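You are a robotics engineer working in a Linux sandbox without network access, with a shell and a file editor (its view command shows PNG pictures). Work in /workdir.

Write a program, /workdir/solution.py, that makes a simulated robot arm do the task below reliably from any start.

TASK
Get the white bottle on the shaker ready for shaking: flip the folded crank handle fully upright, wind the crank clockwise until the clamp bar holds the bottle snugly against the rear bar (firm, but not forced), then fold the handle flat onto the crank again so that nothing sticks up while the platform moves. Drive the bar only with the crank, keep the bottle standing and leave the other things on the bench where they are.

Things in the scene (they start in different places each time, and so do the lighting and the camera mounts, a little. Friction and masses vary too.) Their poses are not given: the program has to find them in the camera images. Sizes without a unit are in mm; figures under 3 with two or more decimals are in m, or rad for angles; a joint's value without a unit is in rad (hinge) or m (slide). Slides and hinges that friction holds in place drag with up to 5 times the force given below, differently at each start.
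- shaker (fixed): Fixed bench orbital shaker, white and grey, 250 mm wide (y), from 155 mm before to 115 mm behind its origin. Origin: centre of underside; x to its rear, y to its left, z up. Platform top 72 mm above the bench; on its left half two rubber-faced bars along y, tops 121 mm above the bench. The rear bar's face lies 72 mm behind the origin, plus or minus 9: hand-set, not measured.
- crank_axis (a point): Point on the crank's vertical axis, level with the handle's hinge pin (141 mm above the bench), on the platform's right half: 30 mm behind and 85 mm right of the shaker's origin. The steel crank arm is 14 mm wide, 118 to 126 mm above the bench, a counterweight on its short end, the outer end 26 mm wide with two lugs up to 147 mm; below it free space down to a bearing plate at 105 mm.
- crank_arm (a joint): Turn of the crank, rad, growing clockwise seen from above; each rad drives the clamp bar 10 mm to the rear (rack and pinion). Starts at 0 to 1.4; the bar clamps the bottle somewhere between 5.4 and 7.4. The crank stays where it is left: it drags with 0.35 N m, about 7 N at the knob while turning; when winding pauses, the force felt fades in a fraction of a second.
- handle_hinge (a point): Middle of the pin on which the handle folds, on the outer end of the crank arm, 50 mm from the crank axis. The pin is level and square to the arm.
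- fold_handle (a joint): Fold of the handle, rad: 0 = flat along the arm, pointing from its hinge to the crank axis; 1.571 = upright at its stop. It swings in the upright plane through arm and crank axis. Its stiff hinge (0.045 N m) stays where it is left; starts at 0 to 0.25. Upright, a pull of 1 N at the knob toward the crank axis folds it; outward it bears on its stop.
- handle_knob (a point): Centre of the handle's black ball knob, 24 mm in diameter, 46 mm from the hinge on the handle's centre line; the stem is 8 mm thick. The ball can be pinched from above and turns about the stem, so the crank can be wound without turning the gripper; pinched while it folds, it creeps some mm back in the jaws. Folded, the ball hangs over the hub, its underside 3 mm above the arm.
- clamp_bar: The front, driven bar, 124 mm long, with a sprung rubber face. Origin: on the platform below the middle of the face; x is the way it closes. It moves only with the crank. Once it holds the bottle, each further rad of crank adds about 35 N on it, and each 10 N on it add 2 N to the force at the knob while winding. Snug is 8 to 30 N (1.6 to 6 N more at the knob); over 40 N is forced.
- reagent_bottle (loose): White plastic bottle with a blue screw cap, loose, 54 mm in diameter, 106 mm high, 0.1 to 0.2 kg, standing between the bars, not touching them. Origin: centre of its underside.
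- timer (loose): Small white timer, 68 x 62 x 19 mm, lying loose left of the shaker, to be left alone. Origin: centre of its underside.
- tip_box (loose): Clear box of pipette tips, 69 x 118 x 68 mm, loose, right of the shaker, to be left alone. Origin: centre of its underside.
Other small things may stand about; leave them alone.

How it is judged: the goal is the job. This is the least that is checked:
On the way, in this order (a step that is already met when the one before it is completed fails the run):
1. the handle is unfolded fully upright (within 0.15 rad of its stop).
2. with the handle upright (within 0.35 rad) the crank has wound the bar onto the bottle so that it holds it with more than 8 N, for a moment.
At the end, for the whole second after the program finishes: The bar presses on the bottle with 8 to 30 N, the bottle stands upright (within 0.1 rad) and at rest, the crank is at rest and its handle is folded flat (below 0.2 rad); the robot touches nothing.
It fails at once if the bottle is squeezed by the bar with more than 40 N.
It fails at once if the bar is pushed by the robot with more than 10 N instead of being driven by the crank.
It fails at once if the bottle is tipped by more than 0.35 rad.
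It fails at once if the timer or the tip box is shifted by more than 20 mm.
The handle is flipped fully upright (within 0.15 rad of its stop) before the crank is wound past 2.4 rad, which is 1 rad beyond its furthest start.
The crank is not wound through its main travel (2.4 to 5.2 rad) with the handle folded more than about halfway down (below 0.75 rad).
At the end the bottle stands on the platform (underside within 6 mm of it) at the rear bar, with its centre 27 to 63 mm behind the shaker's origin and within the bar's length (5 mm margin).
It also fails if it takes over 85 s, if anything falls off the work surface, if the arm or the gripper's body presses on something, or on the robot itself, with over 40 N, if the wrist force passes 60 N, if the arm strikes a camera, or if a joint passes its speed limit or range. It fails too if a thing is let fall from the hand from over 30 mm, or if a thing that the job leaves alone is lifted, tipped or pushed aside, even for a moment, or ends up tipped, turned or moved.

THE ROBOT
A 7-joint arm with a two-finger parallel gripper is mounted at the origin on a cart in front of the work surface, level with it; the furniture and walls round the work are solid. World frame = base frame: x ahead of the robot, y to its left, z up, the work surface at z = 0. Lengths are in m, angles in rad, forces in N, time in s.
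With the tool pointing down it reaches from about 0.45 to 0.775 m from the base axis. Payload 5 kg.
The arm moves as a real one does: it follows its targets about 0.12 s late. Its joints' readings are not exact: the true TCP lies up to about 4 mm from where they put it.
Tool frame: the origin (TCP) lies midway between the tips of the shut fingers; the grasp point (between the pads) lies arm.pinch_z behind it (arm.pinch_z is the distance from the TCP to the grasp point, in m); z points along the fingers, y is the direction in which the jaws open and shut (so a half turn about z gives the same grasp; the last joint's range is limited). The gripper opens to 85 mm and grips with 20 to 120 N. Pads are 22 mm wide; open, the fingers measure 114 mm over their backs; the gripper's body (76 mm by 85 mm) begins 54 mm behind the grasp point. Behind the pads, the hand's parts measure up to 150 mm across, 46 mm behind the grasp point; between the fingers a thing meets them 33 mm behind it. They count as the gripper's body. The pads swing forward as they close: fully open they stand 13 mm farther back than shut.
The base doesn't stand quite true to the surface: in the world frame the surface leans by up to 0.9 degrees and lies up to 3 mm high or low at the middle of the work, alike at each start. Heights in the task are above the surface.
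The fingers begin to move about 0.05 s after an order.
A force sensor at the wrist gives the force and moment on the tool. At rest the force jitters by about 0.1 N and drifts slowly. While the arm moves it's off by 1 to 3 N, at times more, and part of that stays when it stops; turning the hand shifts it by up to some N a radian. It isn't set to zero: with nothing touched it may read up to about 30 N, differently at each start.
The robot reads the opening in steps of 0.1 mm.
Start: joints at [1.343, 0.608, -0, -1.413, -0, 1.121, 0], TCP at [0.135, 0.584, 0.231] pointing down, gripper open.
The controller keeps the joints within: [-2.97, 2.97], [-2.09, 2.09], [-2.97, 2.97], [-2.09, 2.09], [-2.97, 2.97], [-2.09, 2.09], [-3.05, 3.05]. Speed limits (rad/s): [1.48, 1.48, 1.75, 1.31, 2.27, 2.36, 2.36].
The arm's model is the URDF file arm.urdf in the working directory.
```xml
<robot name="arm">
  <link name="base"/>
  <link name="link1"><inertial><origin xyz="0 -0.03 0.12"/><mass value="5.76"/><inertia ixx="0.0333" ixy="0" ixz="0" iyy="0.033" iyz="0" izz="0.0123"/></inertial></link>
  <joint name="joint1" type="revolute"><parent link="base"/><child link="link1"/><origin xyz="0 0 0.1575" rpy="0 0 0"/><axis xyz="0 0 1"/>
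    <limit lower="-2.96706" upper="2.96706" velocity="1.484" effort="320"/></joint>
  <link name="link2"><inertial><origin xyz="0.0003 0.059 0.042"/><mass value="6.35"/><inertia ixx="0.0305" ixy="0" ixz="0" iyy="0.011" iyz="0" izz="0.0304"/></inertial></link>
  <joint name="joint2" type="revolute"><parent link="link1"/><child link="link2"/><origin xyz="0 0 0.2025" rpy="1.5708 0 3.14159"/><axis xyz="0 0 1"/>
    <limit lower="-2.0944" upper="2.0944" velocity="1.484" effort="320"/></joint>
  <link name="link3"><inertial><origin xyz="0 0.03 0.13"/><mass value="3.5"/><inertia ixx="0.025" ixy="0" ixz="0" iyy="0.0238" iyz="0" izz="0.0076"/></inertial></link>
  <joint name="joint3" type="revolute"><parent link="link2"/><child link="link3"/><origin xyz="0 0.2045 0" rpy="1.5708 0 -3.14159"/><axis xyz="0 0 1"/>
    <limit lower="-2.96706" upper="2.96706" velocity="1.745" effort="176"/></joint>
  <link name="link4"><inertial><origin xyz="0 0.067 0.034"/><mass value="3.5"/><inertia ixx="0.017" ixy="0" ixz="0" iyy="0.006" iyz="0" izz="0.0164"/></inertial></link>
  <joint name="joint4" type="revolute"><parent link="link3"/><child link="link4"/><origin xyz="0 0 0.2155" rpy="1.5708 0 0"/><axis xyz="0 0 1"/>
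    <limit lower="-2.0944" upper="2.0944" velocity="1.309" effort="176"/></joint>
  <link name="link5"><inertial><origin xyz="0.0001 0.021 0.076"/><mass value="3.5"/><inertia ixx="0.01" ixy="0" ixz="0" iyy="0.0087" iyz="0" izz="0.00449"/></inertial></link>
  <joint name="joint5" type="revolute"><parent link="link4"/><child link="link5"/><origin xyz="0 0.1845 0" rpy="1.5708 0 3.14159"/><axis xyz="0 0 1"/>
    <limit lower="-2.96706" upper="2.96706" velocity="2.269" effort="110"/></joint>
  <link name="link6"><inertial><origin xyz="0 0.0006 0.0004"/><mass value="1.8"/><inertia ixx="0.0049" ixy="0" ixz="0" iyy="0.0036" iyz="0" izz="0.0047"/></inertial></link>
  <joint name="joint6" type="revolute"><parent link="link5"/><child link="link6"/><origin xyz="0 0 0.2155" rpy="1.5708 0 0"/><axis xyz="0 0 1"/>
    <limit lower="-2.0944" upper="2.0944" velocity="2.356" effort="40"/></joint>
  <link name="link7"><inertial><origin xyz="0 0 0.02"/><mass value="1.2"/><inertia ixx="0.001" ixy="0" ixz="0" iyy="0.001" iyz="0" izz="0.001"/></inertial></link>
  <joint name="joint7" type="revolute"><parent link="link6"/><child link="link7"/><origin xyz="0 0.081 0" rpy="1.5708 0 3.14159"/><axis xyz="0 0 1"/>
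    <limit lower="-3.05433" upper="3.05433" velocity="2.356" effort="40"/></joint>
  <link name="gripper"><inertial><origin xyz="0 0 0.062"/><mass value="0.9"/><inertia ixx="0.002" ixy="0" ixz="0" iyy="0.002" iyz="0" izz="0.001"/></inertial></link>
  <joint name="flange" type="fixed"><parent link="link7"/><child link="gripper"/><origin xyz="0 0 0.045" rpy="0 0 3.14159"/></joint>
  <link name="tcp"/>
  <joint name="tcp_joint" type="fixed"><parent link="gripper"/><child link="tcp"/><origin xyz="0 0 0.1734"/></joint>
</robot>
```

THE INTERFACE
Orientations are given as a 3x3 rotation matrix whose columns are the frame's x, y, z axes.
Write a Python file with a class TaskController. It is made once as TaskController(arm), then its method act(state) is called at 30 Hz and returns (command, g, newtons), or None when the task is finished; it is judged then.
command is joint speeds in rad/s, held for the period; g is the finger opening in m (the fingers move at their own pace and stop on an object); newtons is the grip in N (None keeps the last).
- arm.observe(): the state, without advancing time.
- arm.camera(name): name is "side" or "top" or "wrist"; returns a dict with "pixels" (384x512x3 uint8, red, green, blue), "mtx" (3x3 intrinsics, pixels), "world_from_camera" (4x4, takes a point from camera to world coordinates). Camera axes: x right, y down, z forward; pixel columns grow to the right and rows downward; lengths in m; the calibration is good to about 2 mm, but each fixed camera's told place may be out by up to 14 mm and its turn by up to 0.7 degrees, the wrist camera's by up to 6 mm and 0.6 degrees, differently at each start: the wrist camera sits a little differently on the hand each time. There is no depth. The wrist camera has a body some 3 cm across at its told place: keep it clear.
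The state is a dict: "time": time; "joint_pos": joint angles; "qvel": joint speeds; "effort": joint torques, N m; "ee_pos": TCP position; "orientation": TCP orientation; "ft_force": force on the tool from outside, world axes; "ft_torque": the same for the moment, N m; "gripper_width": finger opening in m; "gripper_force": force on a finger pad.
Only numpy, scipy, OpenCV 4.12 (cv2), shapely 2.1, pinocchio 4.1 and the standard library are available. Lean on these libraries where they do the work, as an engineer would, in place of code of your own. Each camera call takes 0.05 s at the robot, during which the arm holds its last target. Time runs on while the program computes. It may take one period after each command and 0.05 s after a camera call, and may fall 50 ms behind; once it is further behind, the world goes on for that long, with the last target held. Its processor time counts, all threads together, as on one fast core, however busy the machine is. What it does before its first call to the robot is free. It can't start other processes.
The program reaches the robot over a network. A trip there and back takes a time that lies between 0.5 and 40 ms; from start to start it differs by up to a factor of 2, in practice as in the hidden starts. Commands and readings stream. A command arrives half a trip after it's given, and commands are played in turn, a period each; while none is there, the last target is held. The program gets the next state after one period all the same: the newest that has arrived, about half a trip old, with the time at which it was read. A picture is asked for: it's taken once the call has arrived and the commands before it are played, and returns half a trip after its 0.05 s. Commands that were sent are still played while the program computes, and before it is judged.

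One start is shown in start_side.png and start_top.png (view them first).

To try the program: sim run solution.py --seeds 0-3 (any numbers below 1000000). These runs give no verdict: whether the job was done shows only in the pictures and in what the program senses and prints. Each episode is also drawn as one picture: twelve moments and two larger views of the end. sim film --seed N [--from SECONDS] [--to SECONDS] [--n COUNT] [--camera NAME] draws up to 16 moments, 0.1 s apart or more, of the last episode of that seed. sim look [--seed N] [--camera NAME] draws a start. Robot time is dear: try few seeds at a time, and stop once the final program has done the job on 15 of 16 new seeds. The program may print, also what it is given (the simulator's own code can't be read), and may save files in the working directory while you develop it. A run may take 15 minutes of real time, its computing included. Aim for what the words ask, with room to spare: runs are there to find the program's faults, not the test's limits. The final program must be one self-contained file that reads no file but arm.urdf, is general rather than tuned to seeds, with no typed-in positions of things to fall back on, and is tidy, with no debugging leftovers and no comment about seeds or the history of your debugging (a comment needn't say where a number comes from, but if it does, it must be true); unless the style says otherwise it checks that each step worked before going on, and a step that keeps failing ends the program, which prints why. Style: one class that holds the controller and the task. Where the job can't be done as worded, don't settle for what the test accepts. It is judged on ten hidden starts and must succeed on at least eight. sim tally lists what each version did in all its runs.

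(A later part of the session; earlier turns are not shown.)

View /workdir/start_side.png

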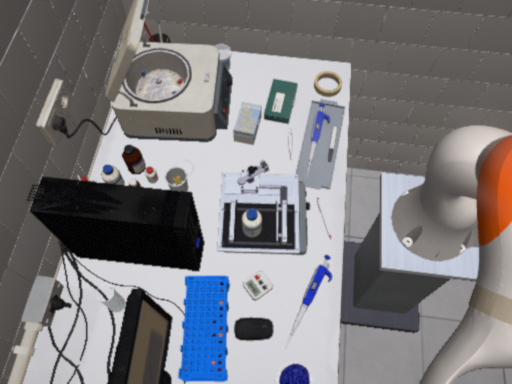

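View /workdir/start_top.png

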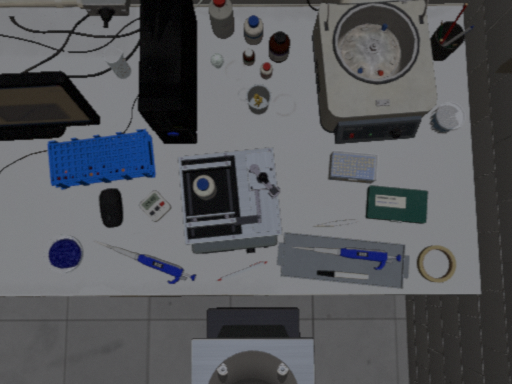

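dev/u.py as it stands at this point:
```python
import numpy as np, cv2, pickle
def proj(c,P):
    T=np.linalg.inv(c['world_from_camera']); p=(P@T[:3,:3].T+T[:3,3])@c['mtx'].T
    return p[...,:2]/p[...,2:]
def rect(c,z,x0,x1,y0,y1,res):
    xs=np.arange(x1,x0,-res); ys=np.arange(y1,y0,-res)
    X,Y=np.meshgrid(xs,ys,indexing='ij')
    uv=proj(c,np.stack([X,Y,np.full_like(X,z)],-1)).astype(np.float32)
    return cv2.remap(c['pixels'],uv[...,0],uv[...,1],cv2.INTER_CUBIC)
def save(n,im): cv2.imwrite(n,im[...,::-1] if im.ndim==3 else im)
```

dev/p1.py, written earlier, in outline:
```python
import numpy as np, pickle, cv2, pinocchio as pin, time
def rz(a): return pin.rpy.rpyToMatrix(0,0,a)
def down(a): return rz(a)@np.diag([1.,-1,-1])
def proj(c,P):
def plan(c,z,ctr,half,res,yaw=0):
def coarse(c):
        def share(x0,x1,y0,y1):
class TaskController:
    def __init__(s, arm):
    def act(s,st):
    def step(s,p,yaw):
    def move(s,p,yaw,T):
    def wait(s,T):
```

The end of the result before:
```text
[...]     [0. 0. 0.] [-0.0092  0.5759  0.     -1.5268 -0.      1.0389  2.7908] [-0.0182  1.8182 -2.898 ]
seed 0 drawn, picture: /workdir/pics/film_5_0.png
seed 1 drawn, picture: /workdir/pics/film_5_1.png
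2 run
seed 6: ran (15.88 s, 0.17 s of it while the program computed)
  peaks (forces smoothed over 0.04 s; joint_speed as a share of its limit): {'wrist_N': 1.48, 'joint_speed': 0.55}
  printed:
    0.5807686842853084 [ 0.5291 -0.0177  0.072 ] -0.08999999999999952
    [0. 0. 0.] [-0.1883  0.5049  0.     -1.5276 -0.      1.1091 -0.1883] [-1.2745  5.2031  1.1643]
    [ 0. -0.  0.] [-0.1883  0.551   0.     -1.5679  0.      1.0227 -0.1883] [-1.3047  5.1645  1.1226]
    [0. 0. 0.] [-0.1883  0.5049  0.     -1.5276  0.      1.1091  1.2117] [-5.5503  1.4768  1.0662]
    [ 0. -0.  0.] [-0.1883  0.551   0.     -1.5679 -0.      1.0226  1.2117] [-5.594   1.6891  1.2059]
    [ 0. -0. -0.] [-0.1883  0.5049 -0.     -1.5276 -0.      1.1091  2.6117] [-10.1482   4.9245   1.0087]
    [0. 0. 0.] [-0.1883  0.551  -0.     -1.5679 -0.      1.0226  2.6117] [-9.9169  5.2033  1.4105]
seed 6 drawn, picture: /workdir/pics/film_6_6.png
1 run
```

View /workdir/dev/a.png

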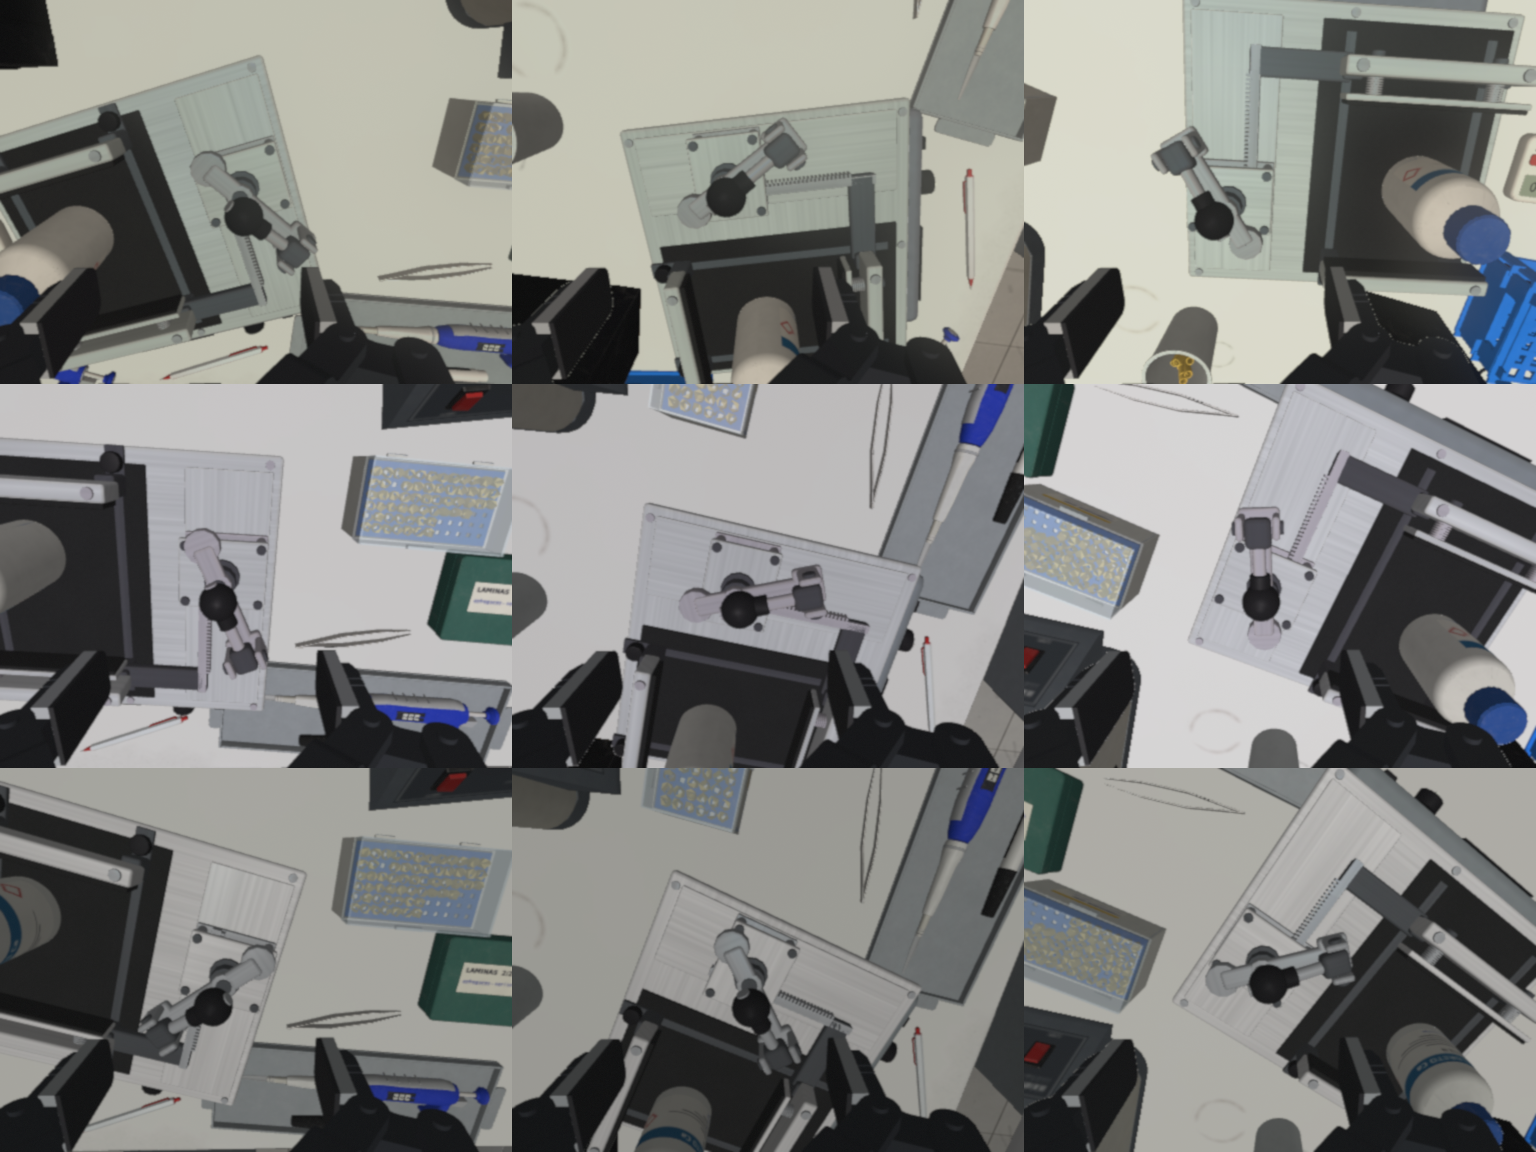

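```bash
cd /workdir/dev; python -c "
from u import *
from p1 import plan,rz
import glob
R=[]
for f in sorted(glob.glob('p1_*.pkl')):
    D=pickle.load(open(f,'rb')); o,y=D['coarse']; ax=o+rz(y)@[.015,-.085,0]
    R.append(np.hstack([plan(c,.143,ax,.0625,.00025,y)[0] for c in D['w'][1::2]]))
save('a.png',np.vstack(R))
R=[]
for f in sorted(glob.glob('p1_*.pkl')):
    D=pickle.load(open(f,'rb')); o,y=D['coarse']
    R.append(np.hstack([plan(c,.121,o,.14,.0004,y)[0] for c in [D['w'][0],D['w'][4]]]))
save('b.png',np.vstack(R[:2]))"
```

View /workdir/dev/a.png

View /workdir/dev/b.png

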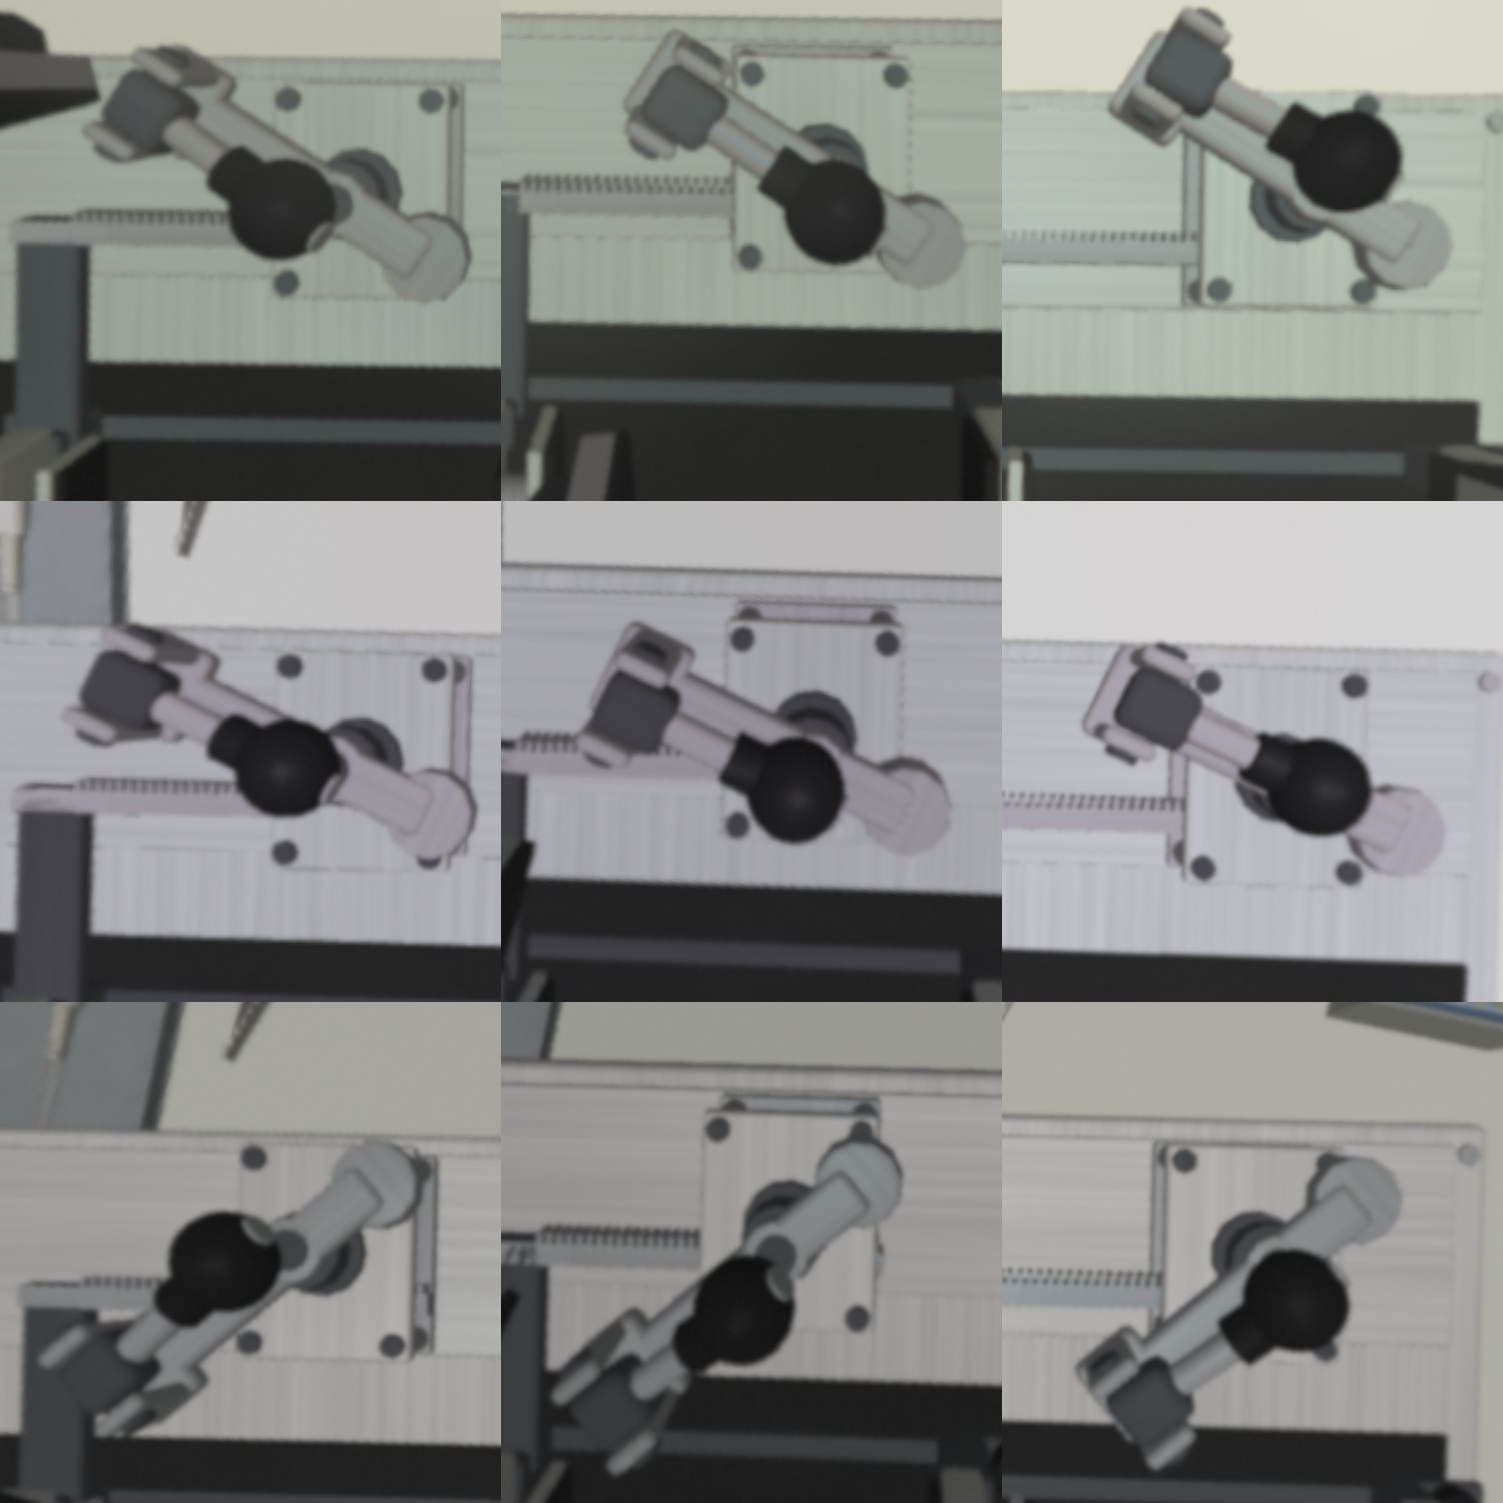

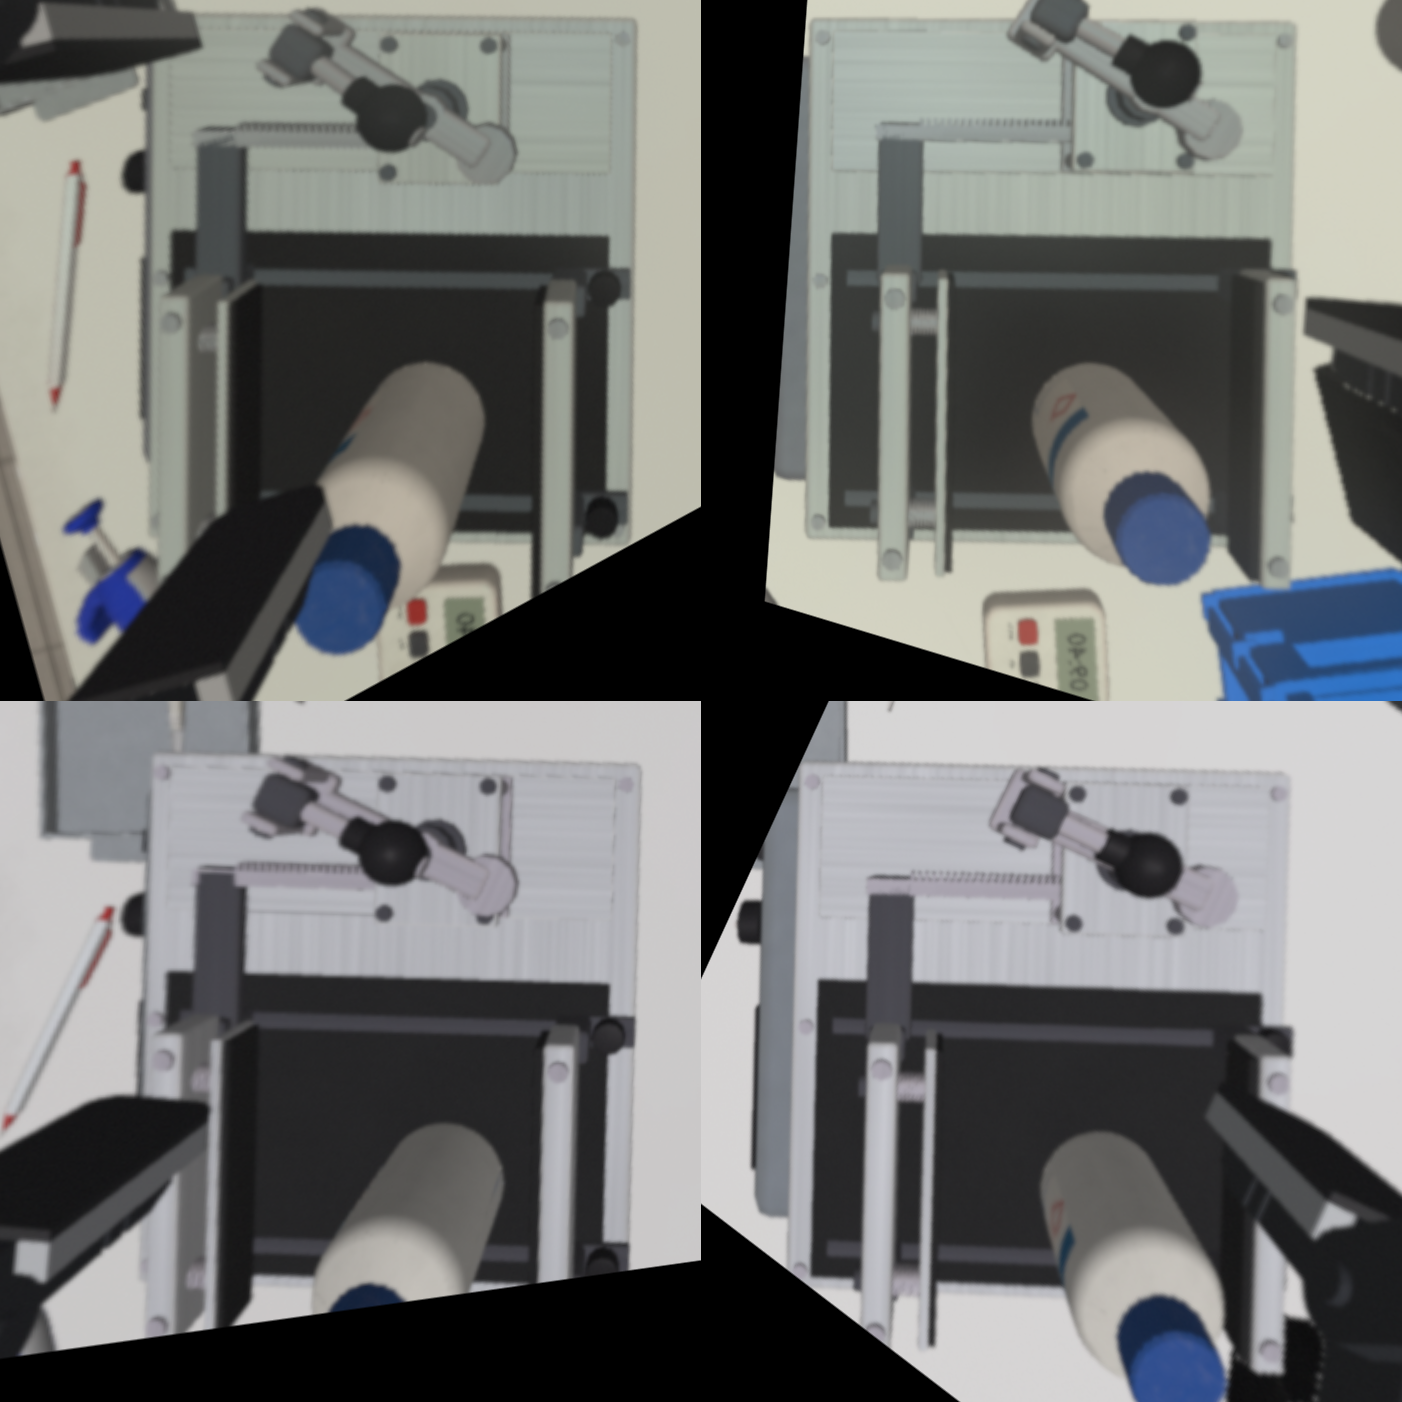

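```bash
cd /workdir; cat > solution.py <<'E'
"""Clamp the bottle on the shaker: raise the crank handle, wind the bar snug, fold the handle.

The top camera finds the shaker. The wrist camera finds the knob and measures the bars; the
compression of the clamp bar's sprung face serves as the gauge of the clamping force. The knob is
pinched from above and led along its arcs, with the hand yielding to forces across the path.
"""
import cv2
import numpy as np
import pinocchio as pin
from scipy.ndimage import gaussian_filter1d, map_coordinates
from scipy.optimize import least_squares

DT = 1 / 30
UP = np.array([0.0, 0.0, 1.0])
IK_JOINTS = [0, 1, 3, 4, 5, 6]          # joint 3 stays at zero
SPEED_SHARE = 0.85                      # of the joints' speed limits

# Shaker, in its own frame (m).
PLATFORM_Z, BAR_Z = 0.072, 0.121
CRANK_AXIS = np.array([0.030, -0.085, 0.141])
MAT = (-0.102, 0.102, -0.019, 0.120)    # black mat under the bars: x from, x to, y from, y to
CRANK_RADIUS, HANDLE_LENGTH, KNOB_RADIUS = 0.050, 0.046, 0.012
UPRIGHT = np.pi / 2
BAR_PER_RAD = 0.010
SPRING_RATE = 3500.0                    # N per m of the sprung face's travel
BAR_WIDTH, PLATE_WIDTH = 0.012, 0.004   # bright tops of the bars and of the sprung face's plate
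CLAMPED_SPAN = 0.068                    # plate's middle to rear bar's middle, on the bottle

# Task.
SNUG, SNUG_TOLERANCE = 19.0, 5.0        # N on the bottle
OPEN, AJAR = 0.085, 0.048               # finger openings: for looking, for reaching the knob
PINCH_DEPTH = 0.016                     # knob's centre behind the TCP
FOLD_GRIP, WIND_GRIP = 25.0, 70.0
YIELD_GAIN = 0.00025                    # m/s per N across the path
FORCE_LIMIT = 52.0
TRAVEL_Z = 0.32
TIME_LIMIT = 85.0


class TaskController:
    def __init__(self, arm):
        self.arm = arm
        self.model = pin.buildModelFromUrdf("arm.urdf")
        self.data = self.model.createData()
        self.tcp_frame = self.model.getFrameId("tcp")
        self.state = arm.observe()
        self.q = np.array(self.state["joint_pos"])
        self.target = np.array(self.state["ee_pos"])
        self.yaw = self.heading(self.state["orientation"][:, 0])
        self.opening, self.grip = OPEN, FOLD_GRIP
        self.force_zero = np.zeros(3)
        self.mount_error = np.zeros(6)  # wrist camera: shift and turn, in its own frame
        self.shaker_yaw = None
        self.axis = None                # crank axis at the height of the hinge
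        self.angle = None               # heading of the crank arm; winding lessens it
        self.fold = None
        self.knob = None
        self.free_gap = None            # clamp bar's middle to plate's middle, unloaded
        self.script = self.task()

    def act(self, state):
        self.state = state
        try:
            speeds = next(self.script, None)
        except RuntimeError as error:
            print(f"stopped at {state['time']:.1f} s: {error}")
            return None
        return None if speeds is None else (speeds, self.opening, self.grip)

    # ------------------------------------------------------------------ task

    def task(self):
        self.find_shaker()
        yield from self.survey_crank()
        yield from self.raise_handle()
        yield from self.clamp_bottle()
        yield from self.fold_handle()
        force, _ = yield from self.inspect_clamp()
        if not 8 <= force <= 30:
            raise RuntimeError(f"with the handle folded the bar presses with {force:.0f} N")
        print(f"done: clamp {force:.1f} N, handle at {self.fold:.2f} rad")

    def survey_crank(self):
        """See the folded knob from several sides; this also calibrates the wrist camera."""
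        start = self.target + (TRAVEL_Z - self.target[2]) * UP
        yield from self.move(start, duration=0.5)
        yield from self.swing(self.axis + (TRAVEL_Z - self.axis[2]) * UP, self.shaker_yaw + UPRIGHT)
        self.knob = self.axis.copy()
        views, pixels = [], []
        for turn, back in [(UPRIGHT, 0.08), (UPRIGHT, 0), (0, 0), (-UPRIGHT, 0)]:
            view = yield from self.view_knob(self.shaker_yaw + turn, back)
            views.append(view)
            pixels.append(self.find_knob(view, reach=0.04 if len(views) == 1 else 0.025))
            if len(views) == 1:
                self.knob = self.on_level(view, pixels[0], self.axis[2])
        self.triangulate(views, pixels, calibrate=True)
        self.find_hinge(views)

    def raise_handle(self):
        for _ in range(3):
            yield from self.swing_handle(UPRIGHT)
            yield from self.inspect_handle()
            if self.fold > UPRIGHT - 0.08:
                self.axis[2] = self.knob[2] - HANDLE_LENGTH
                return
        raise RuntimeError(f"the handle will not stand upright (at {self.fold:.2f} rad)")

    def clamp_bottle(self):
        force, slack = yield from self.inspect_clamp()
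        if not 0.03 < slack < 0.085:
            raise RuntimeError(f"the bar is seen {1000 * slack:.0f} mm from clamping: not credible")
        for _ in range(3):
            yield from self.wind((slack + (SNUG - force) / SPRING_RATE) / BAR_PER_RAD)
            yield from self.inspect_handle()
            force, slack = yield from self.inspect_clamp()
            if abs(force - SNUG) < SNUG_TOLERANCE:
                return
            if self.fold < UPRIGHT - 0.2:
                yield from self.raise_handle()
        raise RuntimeError(f"the clamp will not come snug ({force:.0f} N)")

    def fold_handle(self):
        for _ in range(3):
            yield from self.swing_handle(0.0)
            yield from self.inspect_handle()
            if self.fold < 0.1:
                return
        raise RuntimeError(f"the handle will not fold flat (at {self.fold:.2f} rad)")

    def inspect_handle(self):
        """Locate the knob; from it follow the handle's fold and, if it is up, the crank's angle."""
        views = []
        for back in (0.08, 0):
            views.append((yield from self.view_knob(self.shaker_yaw + UPRIGHT, back)))
        self.triangulate(views, [self.find_knob(view, reach=0.04) for view in views])
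        offset = self.knob - self.axis
        if np.hypot(*offset[:2]) > CRANK_RADIUS / 2:
            self.angle = self.heading(offset)
        self.fold = np.arctan2(offset[2], CRANK_RADIUS - offset @ self.level(self.angle))
        miss = np.linalg.norm(self.knob - self.knob_at(self.angle, self.fold))
        if miss > 0.008:
            raise RuntimeError(f"the knob is seen {1000 * miss:.0f} mm off the handle's arc")

    def inspect_clamp(self):
        """Return the force on the bottle and the travel the bar has left before it clamps."""
        first = self.free_gap is None
        view = yield from self.view_bars(-0.045 if first else 0.01)
        bar, plate, rear = self.find_bars(view)
        if first:
            self.free_gap = plate - bar
        force = SPRING_RATE * (self.free_gap - (plate - bar))
        slack = rear - plate - CLAMPED_SPAN
        return (force, 0.0) if force > 3 else (0.0, max(slack, 0.0))

    # ---------------------------------------------------------- manipulation

    def swing_handle(self, goal):
        """Pinch the knob along the hinge pin and lead it to the stop at fold angle `goal`."""
        yaw = self.shaker_yaw + (self.angle - self.shaker_yaw + 1.2) % np.pi - 1.2
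        yield from self.pinch(yaw, FOLD_GRIP)
        sign = np.sign(goal - self.fold)
        outward = self.level(self.angle)
        shift = self.target - self.knob_at(self.angle, self.fold)
        fold, speed, drags = self.fold, 0.0, []
        while sign * (fold - goal) < 0.2:
            reached = np.arctan2(*self.in_fold_plane(self.state["ee_pos"] - shift))
            along = sign * (np.sin(reached) * outward + np.cos(reached) * UP)
            drag = -self.force() @ along
            left = sign * (goal - fold)
            if left > 0.15 or len(drags) < 10:
                drags.append(drag)
            elif drag > np.median(drags[-15:]) + 6:
                break
            speed = min(speed + 1.5 * DT, np.clip(2 * left - 0.1, 0.12, 0.55))
            fold += sign * speed * DT
            shift += self.give(along)
            yield self.step(self.knob_at(self.angle, fold) + shift)
        self.knob = self.knob_at(self.angle, goal)
        yield from self.release()

    def wind(self, turn):
        """Turn the crank by `turn` rad clockwise; stop short if the knob tells of a hard squeeze."""
        yield from self.pinch(self.shaker_yaw, WIND_GRIP)
        sign = np.sign(turn)
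        shift = self.target - self.knob_at(self.angle, self.fold)
        done, speed, drags = 0.0, 0.0, []
        while done < abs(turn):
            outward = self.level(self.heading(self.state["ee_pos"] - shift - self.axis))
            along = sign * np.cross(outward, UP)
            left = abs(turn) - done
            drags.append((left, -self.force() @ along))
            speed = min(speed + 1.0 * DT, np.clip(left / 2, 0.35, 0.7), 0.05 + np.sqrt(2 * left))
            done += speed * DT
            shift += self.give(along, bearing=-2.0 * outward)
            yield self.step(self.knob_at(self.angle - sign * done, self.fold) + shift)
        self.angle -= sign * done
        self.knob = self.knob_at(self.angle, self.fold)
        yield from self.release()

    def pinch(self, yaw, grip):
        goal = self.knob - PINCH_DEPTH * UP
        self.opening, self.grip = AJAR, FOLD_GRIP
        yield from self.move(self.knob + 0.035 * UP, yaw)
        yield from self.tare()
        yield from self.move(goal, duration=0.9, guard=12.0)
        yield from self.tare()
        self.opening = 0.0
        for _ in range(40):
            yield self.step(self.target + self.give(UP))
            if self.state["gripper_force"] > 10:
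                break
        self.grip = grip
        for _ in range(12):
            yield self.step(self.target + self.give(UP))
        width = self.state["gripper_width"]
        if abs(width - 2 * KNOB_RADIUS) > 0.005:
            raise RuntimeError(f"the fingers missed the knob (opening {1000 * width:.0f} mm)")

    def release(self):
        """Let the forces on the knob die away, open, and rise clear of it."""
        for _ in range(12):
            yield self.step(self.target + self.give(np.zeros(3)))
        self.opening = AJAR
        yield from self.hold(0.4)
        yield from self.move(self.target + 0.05 * UP, duration=0.6)
        self.opening = OPEN

    def force(self):
        return self.state["ft_force"] - self.force_zero

    def tare(self):
        yield from self.hold(0.17)
        readings = []
        for _ in range(3):
            yield self.step(self.target)
            readings.append(self.state["ft_force"])
        self.force_zero = np.mean(readings, axis=0)

    def give(self, along, bearing=0.0):
        """One period's yielding to the force square to `along`, less a wanted bearing force."""
        force = self.force()
        if np.linalg.norm(force) > FORCE_LIMIT:
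            raise RuntimeError("the knob resists too hard")
        return YIELD_GAIN * DT * (force - (force @ along) * along - bearing)

    # ---------------------------------------------------------------- motion

    def step(self, position, yaw=None):
        """Joint speeds that take the TCP to `position`, pointing down, in one period."""
        self.target = np.array(position)
        self.yaw = self.yaw if yaw is None else yaw
        wanted = self.turned(self.yaw) @ np.diag([1.0, -1.0, -1.0])
        q = self.q.copy()
        for _ in range(3):
            jacobian = pin.computeFrameJacobian(
                self.model, self.data, q, self.tcp_frame, pin.LOCAL_WORLD_ALIGNED)
            pose = pin.updateFramePlacement(self.model, self.data, self.tcp_frame)
            error = np.r_[self.target - pose.translation, pin.log3(wanted @ pose.rotation.T)]
            q[IK_JOINTS] += np.linalg.solve(jacobian[:, IK_JOINTS], error)
        if np.any(np.abs(q) > self.model.upperPositionLimit - 0.02):
            raise RuntimeError("the pose is out of the arm's reach")
        speeds = (q - self.q) / DT
        speeds /= max(1.0, np.max(np.abs(speeds) / self.model.velocityLimit) / SPEED_SHARE)
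        self.q += speeds * DT
        return speeds

    def hold(self, duration):
        for _ in range(round(duration / DT)):
            yield self.step(self.target)

    def move(self, goal, yaw=None, duration=None, guard=np.inf):
        """Straight move; a touch of more than `guard` N ends the program."""
        start, start_yaw = self.target, self.yaw
        turn = 0.0 if yaw is None else yaw - start_yaw
        if duration is None:
            duration = max(0.3 + np.linalg.norm(goal - start) / 0.25, 0.15 + abs(turn) / 1.4)
        for share in self.ramp(duration):
            if np.linalg.norm(self.force()) > guard:
                raise RuntimeError("the hand met something on its way")
            yield self.step(start + share * (goal - start), start_yaw + share * turn)

    def swing(self, goal, yaw):
        """Move round the base, which keeps the hand over the front of the bench."""
        start, end = (np.array([np.hypot(*p[:2]), self.heading(p), p[2], a])
                      for p, a in ((self.target, self.yaw), (goal, yaw)))
        for share in self.ramp(0.5 + np.max(np.abs(end - start)) / 0.85):
            radius, bearing, height, heading = start + share ** np.array([6, 1, 1, 1]) * (end - start)
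            yield self.step(radius * self.level(bearing) + height * UP, heading)

    @staticmethod
    def ramp(duration):
        share = np.linspace(0, 1, round(duration / DT) + 1)[1:]
        return share ** 2 * (3 - 2 * share)

    # ------------------------------------------------------------ perception

    def find_shaker(self):
        """Find the shaker in the top view by its dark mat, which has bright metal on all sides."""
        view = self.picture("top")
        cell, margin = 0.003, 45
        grid = np.arange(-0.36, 0.36, cell)
        plane = np.stack([*np.meshgrid(grid, grid), np.zeros((len(grid), len(grid)))], axis=-1)
        size = len(grid) - 2 * margin
        x0, x1, y0, y1 = MAT
        patches = [(1.0, MAT), (-1.0, (x0, x1, -0.12, y0 - 0.02)),
                   (-0.5, (x0 - 0.012, x0, y0, y1)), (-0.5, (x1, x1 + 0.03, y0, y1)),
                   (-0.5, (x0, x1, y0 - 0.02, y0)), (-0.5, (x0, x1, y1, y1 + 0.012))]
        best, origin = 0.3, None
        for yaw in np.arange(-0.6, 0.61, 0.03):
            points = plane @ self.turned(yaw).T + [0.6, 0.0, PLATFORM_Z]  # middle of the reach
            grey = self.sample(view, points)
            dark = cv2.integral((grey < np.mean(np.percentile(grey, [3, 75]))).astype(np.uint8))
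            score = np.zeros((size, size))
            for weight, box in patches:
                left, right, top, bottom = (slice(k, k + size) for k in
                                            margin + np.round(np.divide(box, cell)).astype(int))
                count = dark[bottom, right] - dark[bottom, left] - dark[top, right] + dark[top, left]
                score += weight * count / ((right.start - left.start) * (bottom.start - top.start))
            _, peak, _, (column, row) = cv2.minMaxLoc(score)
            if peak > best:
                best, origin, self.shaker_yaw = peak, points[row + margin, column + margin], yaw
        if origin is None:
            raise RuntimeError("the shaker is not to be seen")
        self.axis = origin - PLATFORM_Z * UP + self.turned(self.shaker_yaw) @ CRANK_AXIS

    def view_knob(self, yaw, back):
        """Look with the hand over the knob, or `back` m from there, away from the camera's side."""
        yield from self.move(self.knob + 0.075 * UP - back * self.level(yaw), yaw)
        yield from self.hold(0.2)
        return self.picture("wrist")

    def view_bars(self, x):
        """Look from straight above the bars' right ends, at `x` in the shaker's frame."""
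        yaw = self.shaker_yaw + UPRIGHT
        camera = self.from_shaker(np.array([x, 0.025, 0.385]))
        yield from self.move(camera - self.turned(yaw - self.yaw) @ self.camera_offset(), yaw)
        yield from self.hold(0.25)
        return self.picture("wrist")

    def camera_offset(self):
        return self.picture("wrist")["pose"][:3, 3] - self.target

    def find_knob(self, view, reach):
        """Pixel of the black ball's centre, sought within `reach` m of where it is expected."""
        sight = self.knob - self.camera_pose(view)[:3, 3]
        across = np.linalg.svd(sight[None])[2][1:]      # plane square to the line of sight
        cell = 0.001
        grid = np.arange(-reach - 0.018, reach + 0.0185, cell)
        plane = np.stack(np.meshgrid(grid, grid), axis=-1)
        grey = np.log(self.sample(view, self.knob + plane @ across) + 10)
        radius = np.hypot(*np.mgrid[-17:18, -17:18]) * cell
        disc, ring = radius < 0.9 * KNOB_RADIUS, (radius > 1.1 * KNOB_RADIUS) & (radius < 0.017)
        kernel = (ring / ring.sum() - disc / disc.sum()).astype(np.float32)
        _, contrast, _, (column, row) = cv2.minMaxLoc(cv2.matchTemplate(grey, kernel, cv2.TM_CCORR))
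        if contrast < 0.3:
            raise RuntimeError("the knob is not to be seen")
        circle = np.r_[plane[row + 17, column + 17], KNOB_RADIUS]
        spokes = np.array([self.level(a)[:2] for a in np.linspace(0, 2 * np.pi, 72, endpoint=False)])
        for band in (0.003, 0.0015):
            radii = circle[2] + np.linspace(-band, band, 41)
            points = circle[:2] + spokes[:, None] * radii[:, None]
            rise = gaussian_filter1d(self.sample(view, self.knob + points @ across), 3, order=1)
            rim = points[np.arange(len(spokes)), rise.argmax(axis=1)]
            rim = rim[rise.max(axis=1) > 0.25 * np.percentile(rise.max(axis=1), 75)]
            circle = least_squares(lambda c: np.linalg.norm(rim - c[:2], axis=1) - c[2], circle,
                                   loss="cauchy", f_scale=0.0002, x_scale=0.001).x
        return self.project(view, self.knob + circle[:2] @ across)

    def triangulate(self, views, pixels, calibrate=False):
        """Set the knob's position from its pixels; optionally fit the camera's mount as well."""
        spread = np.array([0.003] * 3 + [0.005] * 3)

        def residuals(x):
            if calibrate:
                self.mount_error = x[3:] * spread
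            misses = [self.project(v, self.knob + x[:3] / 1000) - p for v, p in zip(views, pixels)]
            return np.r_[np.ravel(misses), 0.3 * x[3:]]

        x = least_squares(residuals, np.zeros(9 if calibrate else 3)).x
        worst = np.max(np.abs(residuals(x)))
        if worst > 4:
            raise RuntimeError(f"the views of the knob disagree by {worst:.0f} pixels")
        self.knob = self.knob + x[:3] / 1000

    def find_hinge(self, views):
        """Find the handle's direction and fold by its dark hinge block between two bright lugs."""
        def patch(us, vs, z):
            return [(u, v, z) for u in us for v in vs]

        dark = np.array(patch((-4, 0, 4), (-7, -4, 0, 4, 7), 7)) / 1000
        lugs = np.array(patch((-3, 0, 3), (-12, -10.5, 10.5, 12), 6)) / 1000
        stem = np.array(patch((-22, -19, -16, -13), (-1.5, 1.5), 3)) / 1000
        angles = self.shaker_yaw + np.arange(0, 2 * np.pi, 0.01)
        turns = np.array([self.turned(a) for a in angles])
        best = -np.inf
        for fold in np.arange(0, 0.28, 0.025):
            hinge = HANDLE_LENGTH * np.array([np.cos(fold), 0, -np.sin(fold)])
            raised = stem - stem[:, :1] * np.tan(fold) * UP
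            score = sum(
                weight * self.sample(view, self.knob + (hinge + part) @ turns.mT).mean(axis=1)
                for view in views for weight, part in ((-1, dark), (0.7, lugs), (0.3, raised)))
            if score.max() > best:
                best, self.angle, self.fold = score.max(), angles[score.argmax()], fold
        if best < 10 * len(views):
            raise RuntimeError("the handle's hinge is not to be seen")
        self.axis += self.knob - self.knob_at(self.angle, self.fold)

    def find_bars(self, view):
        """Shaker-frame x of the middles of the clamp bar, its face plate and the rear bar."""
        cell = 0.0001
        xs, ys = np.arange(-0.1, 0.112, cell), np.arange(-0.006, 0.012, 0.001)
        points = np.stack([*np.meshgrid(xs, ys), np.full((len(ys), len(xs)), BAR_Z)], axis=-1)
        profile = np.median(self.sample(view, self.from_shaker(points)), axis=0)
        rise = gaussian_filter1d(profile, 4, order=1)

        def stripe(width, start, end):
            x = xs[(xs > start) & (xs < end)]
            edges = np.interp(x - width / 2, xs, rise), -np.interp(x + width / 2, xs, rise)
            return x, np.sqrt(np.prod(np.maximum(edges, 0), axis=0))

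        def middle(width, start, end):
            x, score = stripe(width, start, end)
            if score.max() < 0.15 * np.abs(rise).max():
                raise RuntimeError("the bars are not to be seen")
            return x[score.argmax()]

        bar = middle(BAR_WIDTH, -0.09, 0.025)
        plate = middle(PLATE_WIDTH, bar + 0.008, bar + 0.025)
        rear = middle(BAR_WIDTH, 0.064, 0.098)
        return bar, plate, rear

    def picture(self, name):
        shot = self.arm.camera(name)
        return {"grey": shot["pixels"].max(axis=2).astype(np.float32), "mtx": shot["mtx"],
                "pose": shot["world_from_camera"]}

    def camera_pose(self, view):
        return view["pose"] @ pin.exp6(self.mount_error).homogeneous

    def project(self, view, points):
        pose = self.camera_pose(view)
        rays = (points - pose[:3, 3]) @ pose[:3, :3] @ view["mtx"].T
        return rays[..., :2] / rays[..., 2:]

    def sample(self, view, points):
        """Brightness at a 2-D array of world points."""
        pixels = self.project(view, points).astype(np.float32)
        return cv2.remap(view["grey"], pixels, None, cv2.INTER_LINEAR, borderMode=cv2.BORDER_REPLICATE)

    def on_level(self, view, pixel, height):
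        pose = self.camera_pose(view)
        ray = pose[:3, :3] @ np.linalg.solve(view["mtx"], np.r_[pixel, 1.0])
        return pose[:3, 3] + ray * (height - pose[2, 3]) / ray[2]

    # -------------------------------------------------------------- geometry

    def knob_at(self, angle, fold):
        radius = CRANK_RADIUS - HANDLE_LENGTH * np.cos(fold)
        return self.axis + radius * self.level(angle) + HANDLE_LENGTH * np.sin(fold) * UP

    def in_fold_plane(self, point):
        """A point's height above the hinge, and its distance from the hinge toward the axis."""
        offset = point - self.axis
        return offset[2], CRANK_RADIUS - offset @ self.level(self.angle)

    def from_shaker(self, points):
        return self.axis + (points - CRANK_AXIS) @ self.turned(self.shaker_yaw).T

    @staticmethod
    def turned(yaw):
        return pin.rpy.rpyToMatrix(0.0, 0.0, yaw)

    @staticmethod
    def level(heading):
        return np.array([np.cos(heading), np.sin(heading), 0.0])

    @staticmethod
    def heading(vector):
        return np.arctan2(vector[1], vector[0])
E
cat > dev/off1.py <<'E'
import sys,glob,pickle,time; sys.path.insert(0,'.'); sys.path.insert(0,'dev')
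from solution import *
from u import save
np.set_printoptions(precision=4,suppress=True)
class A:
    def observe(s): return D['log'][0][0]
    def camera(s,n): return s.c
R=[]
for f in sorted(glob.glob('dev/p1_*.pkl')):
    D=pickle.load(open(f,'rb')); a=A(); T=TaskController(a); a.c=D['top']; t=time.process_time(); T.find_shaker(); print(T.axis,T.shaker_yaw,time.process_time()-t)
    V=[]
    for c in D['w']: a.c=c; V.append(T.picture('wrist'))
    T.knob=T.axis.copy(); P=[T.find_knob(v,.04) for v in V]; T.triangulate(V,P,True)
    print(T.knob,T.mount_error,np.ravel([T.project(v,T.knob)-p for v,p in zip(V,P)]))
    t=time.process_time();T.find_hinge(V); print(T.angle-T.shaker_yaw,T.fold,T.axis,time.process_time()-t)
    for v in V:
        try: print(np.array(T.find_bars(v))*1000)
        except Exception as e: print(e)
    g=np.arange(-.03,.07,.00025); X,Y=np.meshgrid(g,g[:240]); row=[]
    for v in V[1::2]:
        im=T.sample(v,T.axis+np.stack([X,Y,0*X+.006],-1)@T.turned(T.angle).T).astype(np.uint8); im[120,::4]=255; im[::4,320]=255; im[::4,120]=255; row.append(im)
    R.append(np.hstack(row))
save('dev/a.png',np.vstack(R))
E
python dev/off1.py
```

View /workdir/dev/a.png

```text
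[ 0.5726 -0.0024  0.141 ] 0.2700000000000008 0.208626961
[ 0.5776 -0.0213  0.1551] [ 0.0032 -0.0025 -0.0008  0.0025  0.002   0.0001] [-0.1518 -0.0888  0.1002  0.1195 -0.0361  0.0132  0.0249 -0.1083  0.1987
 -0.0183 -0.1151  0.0552]
3.72 0.25 [ 0.5812 -0.0173  0.1437] 0.09065344899999994
the bars are not to be seen
the bars are not to be seen
[-70.5 -51.2  80.8]
the bars are not to be seen
[-70.5 -51.3  84.7]
the bars are not to be seen
[ 0.5547 -0.1035  0.141 ] -0.0599999999999995 0.17133243200000003
[ 0.5503 -0.0992  0.1492] [-0.002  -0.0011 -0.0004  0.0012  0.0002  0.0006] [-0.0984 -0.0986  0.0235  0.1234 -0.0315 -0.0379  0.0539 -0.0713  0.2343
  0.1079 -0.1788 -0.0355]
3.56 0.1 [ 0.5542 -0.0977  0.1446] 0.09977948699999994
[-71.  -49.8  85.3]
the bars are not to be seen
the bars are not to be seen
the bars are not to be seen
the bars are not to be seen
the bars are not to be seen
[ 0.5462 -0.1131  0.141 ] -0.2999999999999997 0.1792141779999996
[ 0.5371 -0.1048  0.1568] [-0.0026 -0.0031 -0.001   0.0026  0.0036  0.002 ] [ 0.025  -0.1214 -0.0456  0.0665  0.0777  0.0166 -0.0211  0.0053  0.2445
  0.0402 -0.2426 -0.0355]
2.45 0.25 [ 0.5401 -0.1094  0.1454] 0.099615966
[-58.8 -39.2  80.2]
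the bars are not to be seen
[-58.  -38.7  81.2]
[-57.9 -38.7  81.1]
[-58.  -39.   80.8]
the bars are not to be seen
```

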